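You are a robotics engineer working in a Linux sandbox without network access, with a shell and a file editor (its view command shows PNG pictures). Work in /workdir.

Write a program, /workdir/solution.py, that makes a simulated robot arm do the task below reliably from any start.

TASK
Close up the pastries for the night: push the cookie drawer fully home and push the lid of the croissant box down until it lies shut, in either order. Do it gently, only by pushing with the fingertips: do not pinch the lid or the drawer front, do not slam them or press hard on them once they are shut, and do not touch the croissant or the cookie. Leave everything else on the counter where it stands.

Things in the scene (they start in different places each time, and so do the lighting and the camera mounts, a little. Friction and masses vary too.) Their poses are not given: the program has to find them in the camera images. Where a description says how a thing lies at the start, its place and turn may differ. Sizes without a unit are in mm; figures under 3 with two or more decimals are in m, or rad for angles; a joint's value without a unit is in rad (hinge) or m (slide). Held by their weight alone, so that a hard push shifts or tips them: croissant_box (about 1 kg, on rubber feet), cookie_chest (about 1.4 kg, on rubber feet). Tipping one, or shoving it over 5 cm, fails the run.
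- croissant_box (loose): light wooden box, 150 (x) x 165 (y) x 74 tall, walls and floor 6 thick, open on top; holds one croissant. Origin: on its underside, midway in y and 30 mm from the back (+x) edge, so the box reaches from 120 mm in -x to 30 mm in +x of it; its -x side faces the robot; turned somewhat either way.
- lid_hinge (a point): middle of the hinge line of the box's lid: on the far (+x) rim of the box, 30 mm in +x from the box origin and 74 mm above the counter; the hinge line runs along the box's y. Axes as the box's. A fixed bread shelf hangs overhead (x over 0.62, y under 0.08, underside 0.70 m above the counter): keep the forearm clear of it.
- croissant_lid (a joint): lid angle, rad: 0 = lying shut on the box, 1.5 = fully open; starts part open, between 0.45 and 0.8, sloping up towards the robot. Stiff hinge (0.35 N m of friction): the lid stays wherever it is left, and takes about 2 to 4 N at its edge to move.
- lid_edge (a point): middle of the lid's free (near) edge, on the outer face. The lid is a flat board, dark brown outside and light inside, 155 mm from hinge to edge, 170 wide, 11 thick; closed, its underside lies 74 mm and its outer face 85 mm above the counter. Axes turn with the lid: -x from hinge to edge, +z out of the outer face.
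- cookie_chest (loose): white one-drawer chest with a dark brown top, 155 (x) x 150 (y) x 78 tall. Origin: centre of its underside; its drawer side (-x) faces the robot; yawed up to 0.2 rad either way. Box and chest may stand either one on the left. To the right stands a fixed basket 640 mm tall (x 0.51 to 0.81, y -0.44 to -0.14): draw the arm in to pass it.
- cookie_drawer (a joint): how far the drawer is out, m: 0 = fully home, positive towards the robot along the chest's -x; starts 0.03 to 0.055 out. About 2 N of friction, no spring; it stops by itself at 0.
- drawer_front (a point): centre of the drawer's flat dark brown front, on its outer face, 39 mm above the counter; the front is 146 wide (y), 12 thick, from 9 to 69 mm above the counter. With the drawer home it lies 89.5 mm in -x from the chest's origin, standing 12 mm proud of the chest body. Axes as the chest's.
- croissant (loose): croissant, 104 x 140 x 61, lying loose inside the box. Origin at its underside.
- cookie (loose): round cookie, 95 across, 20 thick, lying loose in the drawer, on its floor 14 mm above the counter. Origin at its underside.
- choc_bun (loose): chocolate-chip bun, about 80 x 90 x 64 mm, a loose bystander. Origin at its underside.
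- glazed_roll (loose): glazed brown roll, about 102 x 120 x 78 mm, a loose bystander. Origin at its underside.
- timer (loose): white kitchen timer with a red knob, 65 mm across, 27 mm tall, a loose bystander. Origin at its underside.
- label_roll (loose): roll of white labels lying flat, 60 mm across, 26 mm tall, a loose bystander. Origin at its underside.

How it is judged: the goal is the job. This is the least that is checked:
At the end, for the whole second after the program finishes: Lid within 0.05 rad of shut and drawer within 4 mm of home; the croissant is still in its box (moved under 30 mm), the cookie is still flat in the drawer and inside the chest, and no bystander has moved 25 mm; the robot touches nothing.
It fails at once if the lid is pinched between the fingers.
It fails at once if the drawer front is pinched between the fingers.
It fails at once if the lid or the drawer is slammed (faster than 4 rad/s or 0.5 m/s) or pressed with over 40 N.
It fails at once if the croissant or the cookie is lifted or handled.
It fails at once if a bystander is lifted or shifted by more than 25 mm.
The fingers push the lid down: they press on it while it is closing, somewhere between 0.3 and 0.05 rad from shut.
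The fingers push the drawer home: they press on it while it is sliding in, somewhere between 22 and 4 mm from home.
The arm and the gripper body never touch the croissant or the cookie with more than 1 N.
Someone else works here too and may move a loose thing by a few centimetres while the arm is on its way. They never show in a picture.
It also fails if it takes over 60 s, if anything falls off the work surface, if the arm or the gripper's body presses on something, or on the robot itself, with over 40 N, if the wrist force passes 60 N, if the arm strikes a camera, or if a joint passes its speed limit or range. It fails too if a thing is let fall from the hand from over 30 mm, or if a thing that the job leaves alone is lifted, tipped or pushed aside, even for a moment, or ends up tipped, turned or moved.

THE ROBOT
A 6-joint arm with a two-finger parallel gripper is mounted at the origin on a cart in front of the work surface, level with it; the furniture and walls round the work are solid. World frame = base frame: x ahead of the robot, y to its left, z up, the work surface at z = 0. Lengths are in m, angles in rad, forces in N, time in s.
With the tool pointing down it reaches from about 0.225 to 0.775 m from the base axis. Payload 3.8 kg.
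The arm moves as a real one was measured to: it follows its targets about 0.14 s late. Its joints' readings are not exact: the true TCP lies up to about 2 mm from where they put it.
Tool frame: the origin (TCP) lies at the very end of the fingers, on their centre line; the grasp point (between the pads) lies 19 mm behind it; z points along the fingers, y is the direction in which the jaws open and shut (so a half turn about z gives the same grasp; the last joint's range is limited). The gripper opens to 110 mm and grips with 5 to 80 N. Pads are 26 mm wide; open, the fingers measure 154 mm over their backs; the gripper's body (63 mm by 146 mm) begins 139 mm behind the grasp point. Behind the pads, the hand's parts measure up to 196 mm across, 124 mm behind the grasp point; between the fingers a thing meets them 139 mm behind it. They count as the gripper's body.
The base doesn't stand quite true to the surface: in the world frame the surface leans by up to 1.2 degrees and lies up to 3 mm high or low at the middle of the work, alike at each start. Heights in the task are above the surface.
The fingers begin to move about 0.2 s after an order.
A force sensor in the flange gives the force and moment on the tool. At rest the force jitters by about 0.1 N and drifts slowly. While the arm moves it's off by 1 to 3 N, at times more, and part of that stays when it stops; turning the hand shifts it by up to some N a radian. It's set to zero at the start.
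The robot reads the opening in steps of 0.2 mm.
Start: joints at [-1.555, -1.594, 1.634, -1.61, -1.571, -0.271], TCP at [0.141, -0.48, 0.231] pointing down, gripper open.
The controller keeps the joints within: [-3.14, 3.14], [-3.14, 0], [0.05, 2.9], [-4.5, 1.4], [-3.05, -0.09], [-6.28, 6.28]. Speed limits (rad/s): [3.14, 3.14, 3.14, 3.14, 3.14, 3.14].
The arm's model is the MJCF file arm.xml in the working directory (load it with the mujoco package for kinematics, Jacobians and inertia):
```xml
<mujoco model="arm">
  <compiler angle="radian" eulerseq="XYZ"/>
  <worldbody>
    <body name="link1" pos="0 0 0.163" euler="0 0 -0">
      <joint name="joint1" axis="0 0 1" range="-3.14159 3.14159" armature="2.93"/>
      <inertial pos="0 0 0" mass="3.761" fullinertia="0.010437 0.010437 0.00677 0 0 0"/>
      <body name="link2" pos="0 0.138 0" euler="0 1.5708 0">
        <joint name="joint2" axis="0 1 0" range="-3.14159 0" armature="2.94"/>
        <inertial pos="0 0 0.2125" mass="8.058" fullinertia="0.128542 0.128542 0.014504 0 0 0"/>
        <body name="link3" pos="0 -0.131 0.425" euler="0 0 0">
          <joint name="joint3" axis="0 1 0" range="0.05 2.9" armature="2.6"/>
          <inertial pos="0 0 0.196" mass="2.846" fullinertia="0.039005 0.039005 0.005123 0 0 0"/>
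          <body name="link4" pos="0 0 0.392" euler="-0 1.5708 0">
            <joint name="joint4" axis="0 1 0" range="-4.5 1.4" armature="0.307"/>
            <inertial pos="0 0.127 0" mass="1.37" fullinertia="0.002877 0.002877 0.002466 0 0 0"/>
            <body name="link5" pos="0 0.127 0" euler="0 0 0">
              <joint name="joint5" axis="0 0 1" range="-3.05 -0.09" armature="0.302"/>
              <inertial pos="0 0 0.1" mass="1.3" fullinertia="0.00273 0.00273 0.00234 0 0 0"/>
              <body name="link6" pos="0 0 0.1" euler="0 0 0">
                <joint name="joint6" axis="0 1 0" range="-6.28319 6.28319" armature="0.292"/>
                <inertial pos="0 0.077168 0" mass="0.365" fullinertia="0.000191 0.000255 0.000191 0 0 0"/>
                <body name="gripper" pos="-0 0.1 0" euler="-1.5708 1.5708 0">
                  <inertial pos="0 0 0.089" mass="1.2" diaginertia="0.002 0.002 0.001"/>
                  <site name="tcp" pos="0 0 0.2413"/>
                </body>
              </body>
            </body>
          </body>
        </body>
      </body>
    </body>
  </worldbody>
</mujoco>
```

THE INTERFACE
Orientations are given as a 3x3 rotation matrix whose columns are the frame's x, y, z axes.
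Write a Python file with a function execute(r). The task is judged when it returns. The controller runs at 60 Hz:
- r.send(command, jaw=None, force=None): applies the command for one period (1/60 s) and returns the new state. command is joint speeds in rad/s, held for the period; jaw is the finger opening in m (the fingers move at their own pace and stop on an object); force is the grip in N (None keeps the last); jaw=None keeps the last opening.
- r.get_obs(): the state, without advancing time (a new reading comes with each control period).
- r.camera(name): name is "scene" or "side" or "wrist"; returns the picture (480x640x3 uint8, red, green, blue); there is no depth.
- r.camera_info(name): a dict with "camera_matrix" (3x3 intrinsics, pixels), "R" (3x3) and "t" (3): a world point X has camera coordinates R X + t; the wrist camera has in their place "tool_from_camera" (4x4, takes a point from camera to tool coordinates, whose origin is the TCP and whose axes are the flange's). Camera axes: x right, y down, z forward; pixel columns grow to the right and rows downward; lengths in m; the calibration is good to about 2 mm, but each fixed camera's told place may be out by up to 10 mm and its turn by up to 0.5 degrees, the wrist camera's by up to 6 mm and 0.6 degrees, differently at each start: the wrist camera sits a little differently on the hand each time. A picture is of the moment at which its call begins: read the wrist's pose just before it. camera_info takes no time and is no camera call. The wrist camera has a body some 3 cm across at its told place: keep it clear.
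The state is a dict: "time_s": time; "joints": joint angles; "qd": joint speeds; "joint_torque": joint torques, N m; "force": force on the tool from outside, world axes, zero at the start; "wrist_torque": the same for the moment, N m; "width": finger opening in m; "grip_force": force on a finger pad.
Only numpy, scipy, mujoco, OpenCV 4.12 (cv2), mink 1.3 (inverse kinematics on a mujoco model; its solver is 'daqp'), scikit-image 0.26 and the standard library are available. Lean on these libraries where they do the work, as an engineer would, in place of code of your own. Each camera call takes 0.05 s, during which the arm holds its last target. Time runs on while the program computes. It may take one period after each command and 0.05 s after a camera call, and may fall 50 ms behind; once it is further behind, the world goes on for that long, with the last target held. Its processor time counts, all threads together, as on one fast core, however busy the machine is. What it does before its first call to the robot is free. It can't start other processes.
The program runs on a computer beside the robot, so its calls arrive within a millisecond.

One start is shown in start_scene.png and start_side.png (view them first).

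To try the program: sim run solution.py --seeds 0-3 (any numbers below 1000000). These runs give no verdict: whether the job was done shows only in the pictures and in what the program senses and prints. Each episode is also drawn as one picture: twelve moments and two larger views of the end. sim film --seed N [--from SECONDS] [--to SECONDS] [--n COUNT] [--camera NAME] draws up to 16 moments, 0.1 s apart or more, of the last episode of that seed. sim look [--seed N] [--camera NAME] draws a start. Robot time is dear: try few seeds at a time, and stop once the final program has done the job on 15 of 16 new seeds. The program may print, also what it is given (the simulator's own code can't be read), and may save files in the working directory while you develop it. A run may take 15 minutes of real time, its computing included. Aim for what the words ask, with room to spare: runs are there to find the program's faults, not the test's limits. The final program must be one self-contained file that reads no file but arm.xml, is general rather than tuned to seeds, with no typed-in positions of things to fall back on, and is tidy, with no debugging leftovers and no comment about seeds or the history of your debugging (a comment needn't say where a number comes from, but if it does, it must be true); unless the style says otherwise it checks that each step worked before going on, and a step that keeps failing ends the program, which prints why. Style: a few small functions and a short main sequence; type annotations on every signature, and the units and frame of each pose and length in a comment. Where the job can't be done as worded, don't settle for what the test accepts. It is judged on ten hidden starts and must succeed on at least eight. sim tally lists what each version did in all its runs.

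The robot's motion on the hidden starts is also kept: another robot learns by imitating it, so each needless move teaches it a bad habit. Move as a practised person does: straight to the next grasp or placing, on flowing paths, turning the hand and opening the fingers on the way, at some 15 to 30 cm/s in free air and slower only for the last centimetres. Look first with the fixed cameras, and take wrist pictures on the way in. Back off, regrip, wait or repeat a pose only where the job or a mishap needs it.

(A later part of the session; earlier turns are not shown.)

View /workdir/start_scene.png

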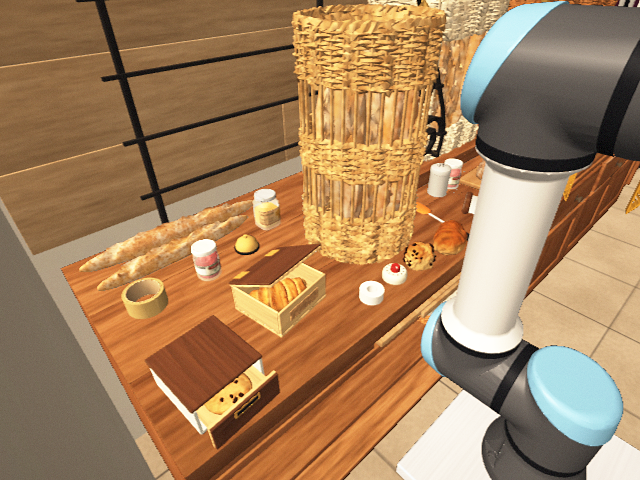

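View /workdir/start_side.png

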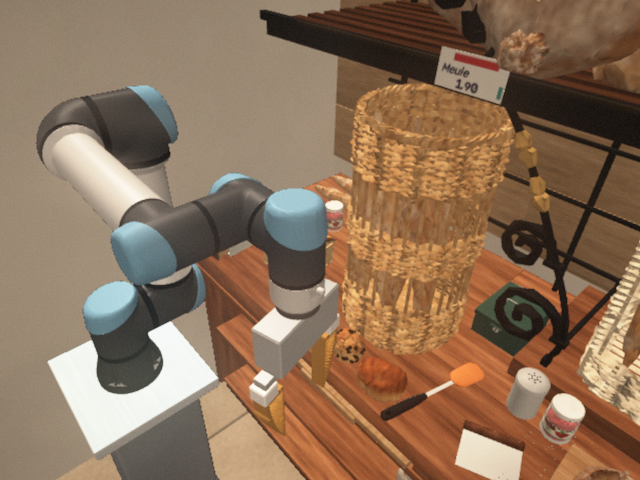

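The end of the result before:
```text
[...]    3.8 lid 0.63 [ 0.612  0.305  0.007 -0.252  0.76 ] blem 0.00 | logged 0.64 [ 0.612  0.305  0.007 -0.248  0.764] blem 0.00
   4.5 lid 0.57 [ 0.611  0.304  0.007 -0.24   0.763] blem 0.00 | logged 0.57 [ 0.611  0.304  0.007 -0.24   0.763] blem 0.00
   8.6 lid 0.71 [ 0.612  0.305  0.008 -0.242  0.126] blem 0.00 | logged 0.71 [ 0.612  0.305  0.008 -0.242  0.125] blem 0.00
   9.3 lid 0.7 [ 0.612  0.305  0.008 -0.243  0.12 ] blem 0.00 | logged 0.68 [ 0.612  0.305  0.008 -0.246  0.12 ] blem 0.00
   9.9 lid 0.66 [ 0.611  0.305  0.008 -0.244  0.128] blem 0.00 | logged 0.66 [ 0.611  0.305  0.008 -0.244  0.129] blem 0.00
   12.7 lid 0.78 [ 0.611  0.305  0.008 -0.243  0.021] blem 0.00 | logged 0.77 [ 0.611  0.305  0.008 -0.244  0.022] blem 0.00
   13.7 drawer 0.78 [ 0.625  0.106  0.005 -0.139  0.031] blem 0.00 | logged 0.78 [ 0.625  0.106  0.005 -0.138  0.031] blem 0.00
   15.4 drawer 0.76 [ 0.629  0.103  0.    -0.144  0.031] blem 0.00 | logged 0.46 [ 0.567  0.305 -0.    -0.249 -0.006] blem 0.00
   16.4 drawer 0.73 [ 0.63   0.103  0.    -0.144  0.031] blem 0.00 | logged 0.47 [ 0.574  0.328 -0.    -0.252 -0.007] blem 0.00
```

```bash
cd /workdir; cat solution.py devtail.py > dev.py
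cat dev.py - > fault.py <<'E'
_n={'find':0,'lid':0,'drawer':0};_f2,_t2=find,track
def find(v,m):
    f=_f2(v,m);_n['find']+=1
    return Fit(f.match,f.place+([-.03,.025,0,.1,0] if _n['find']==1 else [.035,-.02,0,-.1,0]))
def track(v,m,*g):
    f=_t2(v,m,*g);_n[m.name]+=1;k=_n[m.name]
    if m is BOX and k==2: return Fit(f.match,f.place+[0,0,.025,0,0])
    if m is CHEST and k<=2: return Fit(0.2,f.place)
    if m is CHEST and k==4: return Fit(f.match,f.place+[-.025,0,0,0,0])
    return f
E
sim run fault.py --seeds 11-12; sed -n '14,125p;285,420p' solution.py; awk 'length>115' solution.py
```

```text
seed 11: ran (24.37 s, 0.48 s of it while the program computed)
  peaks (forces smoothed over 0.04 s; joint_speed as a share of its limit): {'wrist_N': 12.3, 'joint_speed': 0.28}
  printed:
     0.00 find lid m=0.83 [0.6008, 0.0147, -0.0, -0.6583, 0.6793] cpu=0.444
     0.00 find drawer m=0.76 [0.5122, 0.3016, 0.0001, -0.1487, 0.0387] cpu=0.595
     2.99 track lid m=0.60 [0.6032, 0.0182, -0.0035, -0.6357, 0.6802] cpu=0.079
     3.77 track lid m=0.67 [0.6019, 0.0144, -0.0021, -0.6423, 0.6717] cpu=0.068
     7.84 track lid m=0.66 [0.5999, 0.0171, -0.0019, -0.636, 0.0799] cpu=0.068
    closing the lid went wrong: it does not look shut (joint value 0.080)
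     8.64 track lid m=0.67 [0.6019, 0.0161, -0.0018, -0.6367, 0.073] cpu=0.204
     9.34 track lid m=0.71 [0.6029, 0.0159, -0.0025, -0.6369, 0.0756] cpu=0.052
    11.68 track lid m=0.66 [0.5999, 0.0171, -0.0018, -0.637, 0.0081] cpu=0.052
    12.81 track drawer m=0.62 [0.5104, 0.3079, 0.0006, -0.1364, 0.0418] cpu=0.068
    13.38 track drawer m=0.63 [0.5117, 0.3053, 0.0016, -0.1336, 0.0405] cpu=0.056
    closing the drawer went wrong: cannot make out the drawer (edge match 0.20)
    14.49 track drawer m=0.73 [0.5115, 0.3051, 0.0035, -0.14, 0.0414] cpu=0.234
    15.19 track drawer m=0.72 [0.5108, 0.3063, 0.0023, -0.1314, 0.0403] cpu=0.052
    18.68 track drawer m=0.72 [0.5112, 0.3055, 0.0037, -0.1303, 0.0219] cpu=0.052
    closing the drawer went wrong: it does not look shut (joint value 0.022)
    19.73 track drawer m=0.75 [0.5104, 0.305, 0.0031, -0.1323, 0.0158] cpu=0.192
    20.40 track drawer m=0.74 [0.5116, 0.3055, 0.002, -0.1321, 0.0156] cpu=0.055
    23.02 track drawer m=0.87 [0.5122, 0.305, 0.0039, -0.1313, 0.0015] cpu=0.060
    the lid and the drawer are shut
    log 325968
seed 12: ran (25.87 s, 0.47 s of it while the program computed)
  peaks (forces smoothed over 0.04 s; joint_speed as a share of its limit): {'wrist_N': 11.73, 'joint_speed': 0.3}
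  printed:
     0.00 find lid m=0.82 [0.613, 0.2975, -0.0001, -0.2734, 0.7295] cpu=0.416
     0.00 find drawer m=0.78 [0.6225, 0.0983, 0.0, -0.1553, 0.0283] cpu=0.560
     3.89 track lid m=0.65 [0.612, 0.3052, 0.0073, -0.2481, 0.7641] cpu=0.076
     4.61 track lid m=0.66 [0.6112, 0.3038, 0.0071, -0.2425, 0.7629] cpu=0.060
     8.81 track lid m=0.73 [0.612, 0.3048, 0.008, -0.2419, 0.1189] cpu=0.070
    closing the lid went wrong: it does not look shut (joint value 0.119)
     9.57 track lid m=0.68 [0.6123, 0.305, 0.0079, -0.2494, 0.112] cpu=0.220
    10.26 track lid m=0.72 [0.6114, 0.3048, 0.0081, -0.2411, 0.1247] cpu=0.064
    13.04 track lid m=0.74 [0.6115, 0.3051, 0.0082, -0.2441, 0.0213] cpu=0.052
    14.09 track drawer m=0.76 [0.6252, 0.1056, 0.0052, -0.1378, 0.0314] cpu=0.055
    14.64 track drawer m=0.68 [0.6247, 0.1051, 0.0055, -0.1372, 0.0251] cpu=0.068
    closing the drawer went wrong: cannot make out the drawer (edge match 0.20)
    15.72 track drawer m=0.74 [0.6247, 0.1055, 0.0056, -0.1378, 0.0314] cpu=0.204
    16.37 track drawer m=0.74 [0.6246, 0.1056, 0.0054, -0.1383, 0.0311] cpu=0.056
    19.72 track drawer m=0.78 [0.6244, 0.1053, 0.0061, -0.1381, 0.0102] cpu=0.044
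    closing the drawer went wrong: it does not look shut (joint value 0.010)
    20.67 track drawer m=0.79 [0.6247, 0.1057, 0.0053, -0.1387, 0.0106] cpu=0.208
    21.36 track drawer m=0.77 [0.6246, 0.1055, 0.0055, -0.139, 0.0102] cpu=0.044
    24.52 track drawer m=0.90 [0.6391, 0.103, 0.0055, -0.143, 0.001] cpu=0.067
    the lid and the drawer are shut
    log 331785
seed 11 drawn, picture: /workdir/pics/film_18_11.png
seed 12 drawn, picture: /workdir/pics/film_18_12.png
2 run
from collections import deque
from typing import Any, Callable, Iterable, NamedTuple

import cv2
import mink
import mujoco
import numpy as np
from scipy.interpolate import CubicHermiteSpline, PchipInterpolator
from scipy.spatial.transform import Rotation

Array = np.ndarray

PERIOD = 1 / 60                             # s
CRUISE, NEAR, PUSH = 0.28, 0.16, 0.08       # m/s: in free air, close to a thing, pushing it
CREEP = 0.014                               # m/s, while feeling for the stop
ACCELERATION = 0.6                          # m/s^2
CREEP_ZONE, OVERTRAVEL = 0.010, 0.013       # m before and past the expected stop
BUMP_FORCE = 10.0                           # N of sudden rise that halts any fast move
POSE_METRIC = np.array([1, 1, 1, 0.12, 0.12])  # m of path per m or rad of pose
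MIN_MATCH = 0.45                            # least edge agreement of a trusted fit, 0 to 1
ATTEMPTS = 3

TIP_HALF_WIDTH = 0.010                      # m, along tool x
HAND_LANE = (0.0, 0.33)                     # m, TCP y that keeps the hand off basket and wall
MAX_HAND_YAW = 0.25                         # rad; a push needs no closer alignment than this gives
BASKET_CORNER = np.array([0.51, -0.14])     # m, x and y of the basket's near left corner
HINGE = np.array([0.030, 0.0, 0.074])       # m, box frame
LID_SPOT = np.array([-0.087, 0.0, 0.085])   # m, box frame, lid shut: where the fingers press
DRAWER_SPOT = np.array([-0.0895, 0.0, 0.048])  # m, chest frame, drawer home: where they press
HAND_OUTLINE = np.array(                    # m, tool frame: what the shut hand hides from its camera
    [[-0.013, y, z] for y, z in [(-0.06, -0.16), (-0.06, -0.11), (-0.04, -0.07), (0, 0.008),
                                 (0.04, -0.07), (0.06, -0.11), (0.06, -0.16)]])


class StepFailed(Exception):
    """A step did not work; the message says why."""


# ---------------------------------------------------------------------------- geometry

def transform(rotvec: Any, shift: Any) -> Array:
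    """4x4 transform from a rotation vector (rad) and a shift (m)."""
    matrix = np.eye(4)
    matrix[:3, :3], matrix[:3, 3] = cv2.Rodrigues(np.array(rotvec, float))[0], shift
    return matrix


def apply(matrix: Array, points: Array) -> Array:
    """Points (m) taken through a 4x4 transform or a 3x4 projection."""
    return points @ matrix[:3, :3].T + matrix[:3, 3]


def hand_rotation(yaw: float, lean: float) -> Array:
    """World-from-tool rotation of a pose's yaw and lean (rad)."""
    return Rotation.from_euler("ZY", [yaw, np.pi - lean]).as_matrix()


class Model:
    """A container made of blocks, each (low corner, high corner) in mm in its own frame, shut."""

    def __init__(self, name: str, body: list, mover: list, motion: Callable[[float], Array],
                 face: tuple, lever: float, yaws: Array, openings: Array,
                 stop_force: float, shut_within: float) -> None:
        self.name = name                # of the moving part
        self.blocks = [np.array(body) / 1000, np.array(mover) / 1000]  # m
        self.motion = motion            # opening -> 4x4 move of the mover, own frame
        self.lever = lever              # m that the pressed spot moves per unit of opening
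        self.yaws = yaws                # rad, values that span the turns at the start
        self.openings = openings        # values that span the openings at the start
        self.stop_force = stop_force    # N of rise over the sliding friction that means the stop
        self.shut_within = shut_within  # largest seen opening that counts as shut
        # `face` is a patch of plain dark wood: (0 on the body or 1 on the mover, low, high), mm.
        self.face_part, low, high = face
        self.face = np.stack(np.meshgrid(*np.linspace(low, high, 12).T[:2], low[2]), -1)[:, :, 0] / 1000
        rows = []
        for part, blocks in enumerate(self.blocks):
            for block in blocks:
                for axis, corner in itertools.product(range(3), itertools.product(*block.T)):
                    length, along = block[1, axis] - corner[axis], np.eye(3)[axis]
                    count = round(length / 0.018) if length > 0.02 else 0
                    rows += [[*(corner + along * length * (k + 0.5) / count), *along, part]
                             for k in range(count)]
        rows = np.unique(np.round(rows, 5), axis=0)
        # Points along the blocks' edges (m, own frame), the edges' directions, and which move.
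        self.points, self.along, self.moves = rows[:, :3], rows[:, 3:6], rows[:, 6:] > 0

    def frames(self, place: Array) -> Array:
        """World-from-own 4x4 transforms of the body and of the mover."""
        body = transform([0, 0, place[3]], place[:3])
        return np.array([body, body @ self.motion(place[4])])

    def edge_points(self, place: Array, slide: float = 0.0) -> Array:
        """The edge points (m, world), each slid along its edge by `slide` m."""
        body, mover = self.frames(place)
        points = self.points + slide * self.along
        return np.where(self.moves, apply(mover, points), apply(body, points))


BOX = Model(
    "lid",
    body=[((-120, -82.5, 0), (30, 82.5, 74)), ((-114, -76.5, 74), (24, 76.5, 74))],
    mover=[((-125, -85, 74), (30, 85, 79.5)), ((-125, -85, 79.5), (30, 85, 85))],
    motion=lambda angle: transform([0, angle, 0], HINGE) @ transform([0, 0, 0], -HINGE),
    face=(1, (-115, -75, 85), (-10, 75, 85)), lever=HINGE[0] - LID_SPOT[0],
    yaws=np.linspace(-0.75, 0.75, 11), openings=np.linspace(0.5, 0.75, 3), stop_force=3.5, shut_within=0.05)
CHEST = Model(
    "drawer",
    body=[((-77.5, -75, 0), (77.5, 75, 75)), ((-79, -77.5, 75), (79, 77.5, 78))],
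    mover=[((-89.5, -73, 9), (-83.5, 73, 69)), ((-83.5, -73, 9), (-77.5, 73, 69)),
           ((-77.5, -61.5, 10), (-20, 61.5, 55))],
    motion=lambda out: transform([0, 0, 0], [-out, 0, 0]),
    face=(0, (-72, -68, 78), (40, 68, 78)), lever=1.0,
        """Command a pose for one period, with the fingers shut."""
        rotation = mink.SO3.from_matrix(hand_rotation(*pose[3:]))
        self.task.set_target(mink.SE3.from_rotation_and_translation(rotation, pose[:3]))
        speeds = mink.solve_ik(self.target, [self.task], PERIOD, "daqp", 1e-6, limits=self.limits)
        self.target.integrate_inplace(speeds, PERIOD)
        self.state = self.robot.send(speeds, jaw=0.0, force=20.0)
        self.forces.append(self.state["force"])
        self.pose, self.velocity = pose, (pose - self.pose) / PERIOD

    def follow(self, poses: list[Array], speed: float, end_speed: float, onward: Array | None = None,
               stop: Callable[[], bool] | None = None) -> bool:
        """Flow through the poses (speeds in m/s), ending headed for the pose `onward`, if given.

        Returns True if `stop` ended the move; without one, a bump fails the step.
        """
        knots = np.array([self.pose, *poses] + ([] if onward is None else [onward]))
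        marks = np.r_[0, np.cumsum(np.linalg.norm(np.diff(knots, axis=0) * POSE_METRIC, axis=1) + 1e-6)]
        tangents = PchipInterpolator(marks, knots)(marks, 1)
        pace = np.linalg.norm(self.velocity * POSE_METRIC)
        if pace > 2 * CREEP:
            tangents[0] = self.velocity / pace
        dense = CubicHermiteSpline(marks, knots, tangents)(np.linspace(0, marks[len(poses)], 200))
        arc = np.r_[0, np.cumsum(np.linalg.norm(np.diff(dense, axis=0) * POSE_METRIC, axis=1))]
        done, change = 0.0, ACCELERATION * PERIOD
        while arc[-1] - done > max(end_speed * PERIOD / 2, 1e-4):
            braking = np.sqrt(end_speed ** 2 + 1.6 * ACCELERATION * (arc[-1] - done))
            pace = np.clip(min(speed, braking), pace - 2 * change, pace + change)
            done += pace * PERIOD
            self.step(np.array([np.interp(done, arc, column) for column in dense.T]))
            if stop is not None and stop():
                return True
            if stop is None and np.linalg.norm(self.force_rise()) > BUMP_FORCE:
                raise StepFailed("the hand bumped into something")
        return False

    def halt(self) -> None:
        """Drop the lead that the target has over the arm, so that the hand presses no further."""
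        self.step(self.sensed_pose())
        self.velocity = np.zeros(5)

    def scene_view(self) -> View:
        """A picture from the fixed camera that overlooks the counter."""
        info = self.robot.camera_info("scene")
        camera_from_world = np.vstack([np.column_stack([info["R"], info["t"]]), [0, 0, 0, 1]])
        return View(self.robot.camera("scene"), info["camera_matrix"], camera_from_world)

    def wrist_view(self) -> View:
        """A picture from the hand, with the fingers masked out."""
        info, tool = self.robot.camera_info("wrist"), self.tool()
        return View(self.robot.camera("wrist"), info["camera_matrix"],
                    np.linalg.inv(tool @ info["tool_from_camera"]), apply(tool, HAND_OUTLINE))


# ---------------------------------------------------------------------------- the job

def press_pose(model: Model, place: Array, opening: float, back: float = 0.0, up: float = 0.0) -> Array:
    """The pose that touches the mover at `opening`, moved `back` m towards the robot and `up` m."""
    spot = LID_SPOT if model is BOX else DRAWER_SPOT
    shut = apply(model.frames(place)[0], spot)
    aside = np.clip(np.clip(shut[1], *HAND_LANE) - shut[1], -0.05, 0.05)
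    # The hand stands straighter near the base, where leaning would fold the arm too tightly.
    lean = np.interp(np.hypot(*shut[:2]), [0.38, 0.50], [0.10, 0.25])
    yaw = np.clip(place[3], -MAX_HAND_YAW, MAX_HAND_YAW)
    # The lid is met by the fingertips' near corner, the drawer by their far corner.
    corner = hand_rotation(yaw, lean)[:, 0] * TIP_HALF_WIDTH * (1 if model is BOX else -1)
    contact = apply(model.frames(np.r_[place[:4], opening])[1], spot + [0, aside, 0])
    return np.r_[contact - corner + [-back * np.cos(yaw), -back * np.sin(yaw), up], yaw, lean]


def way_in(model: Model, place: Array) -> list[Array]:
    """Two poses from which the wrist camera looks, and the pose from which the push starts."""
    if model is BOX:
        offsets = [(0.11, 0.085), (0.04, 0.06), (0.0, 0.018)]  # m back, m up
    else:
        offsets = [(0.075, 0.115), (0.055, 0.045), (0.015, 0.0)]
    return [press_pose(model, place, place[4], *offset) for offset in offsets]


def trusted(fit: Fit, model: Model) -> Array:
    """The fit's place, provided that the model really matches the picture."""
    if fit.match < MIN_MATCH:
        raise StepFailed(f"cannot make out the {model.name} (edge match {fit.match:.2f})")
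    return fit.place


def pass_basket(arm: Arm, onward: Array) -> None:
    """Swing round the basket with the arm drawn in, turning the hand towards the pose `onward`."""
    via = np.r_[BASKET_CORNER - [0.17, 0.03], onward[2], 0.3 * arm.pose[3:] + 0.7 * onward[3:]]
    arm.follow([via], CRUISE, CRUISE, onward)


def approach(arm: Arm, model: Model, place: Array, again: bool) -> None:
    """Fly to the start of the push, updating `place` from wrist pictures in case it was moved.

    Coming `again` after a mishap, the hand stops for its first look and takes no opening for granted.
    """
    turns = np.linspace(-0.16, 0.16, 5)  # rad
    first, second, _ = way_in(model, place)
    arm.follow([first], CRUISE, 0.0 if again else NEAR, second)
    openings = np.linspace(0, model.openings[-1], 7) if again else [place[4]]
    fit = track(arm.wrist_view(), model, place, turns, openings)
    if fit.match >= MIN_MATCH:  # a blurred first look can be skipped: the second pose is clear of things
        place[:] = fit.place
    _, second, start = way_in(model, place)
    arm.follow([second], NEAR, NEAR, start)
    place[:] = trusted(track(arm.wrist_view(), model, place, turns, [place[4]]), model)
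    if arm.state["width"] > 0.005:
        raise StepFailed("the fingers did not shut")
    touching = press_pose(model, place, place[4] - 0.01 / model.lever)
    arm.follow([way_in(model, place)[2]], NEAR, PUSH, touching)


def push(arm: Arm, model: Model, place: Array, stop_force: float) -> None:
    """Push the mover along its own path, then creep on until it resists by `stop_force` N more."""
    slow, limit = CREEP_ZONE / model.lever, -OVERTRAVEL / model.lever
    stroke = [press_pose(model, place, opening) for opening in np.linspace(max(place[4], slow), slow, 5)]
    shut, beyond = press_pose(model, place, 0.0), press_pose(model, place, limit)
    against = (shut - beyond)[:3] / np.linalg.norm((shut - beyond)[:3])  # unit vector, world
    resistance = []  # N, since the creep began

    def at_stop() -> bool:
        resistance.append(arm.state["force"] @ against)
        return len(resistance) > 8 and np.mean(resistance[-2:]) - np.median(resistance) > stop_force

    if not arm.follow(stroke[1:], PUSH, CREEP, shut, lambda: arm.force_rise() @ against > BUMP_FORCE):
        arm.follow([shut, beyond], CREEP, CREEP, None, at_stop)
    arm.halt()


def leave(arm: Arm, model: Model, place: Array, onward: Array | None) -> None:
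    """Lift off, headed for the pose `onward` or to rest, and check in a picture that it is shut."""
    offsets = [(0.0, 0.015), (0.095, 0.065)] if model is BOX else [(0.015, 0.003), (0.045, 0.06)]  # m back, m up
    miss = arm.pose - press_pose(model, place, 0.0)
    poses = [press_pose(model, place, 0.0, *offset) + miss for offset in offsets]
    arm.follow(poses, NEAR, 0.0 if onward is None else NEAR, onward, lambda: False)
    place[:] = trusted(track(arm.wrist_view(), model, place, [0.0], np.linspace(0, place[4], 5)), model)
```

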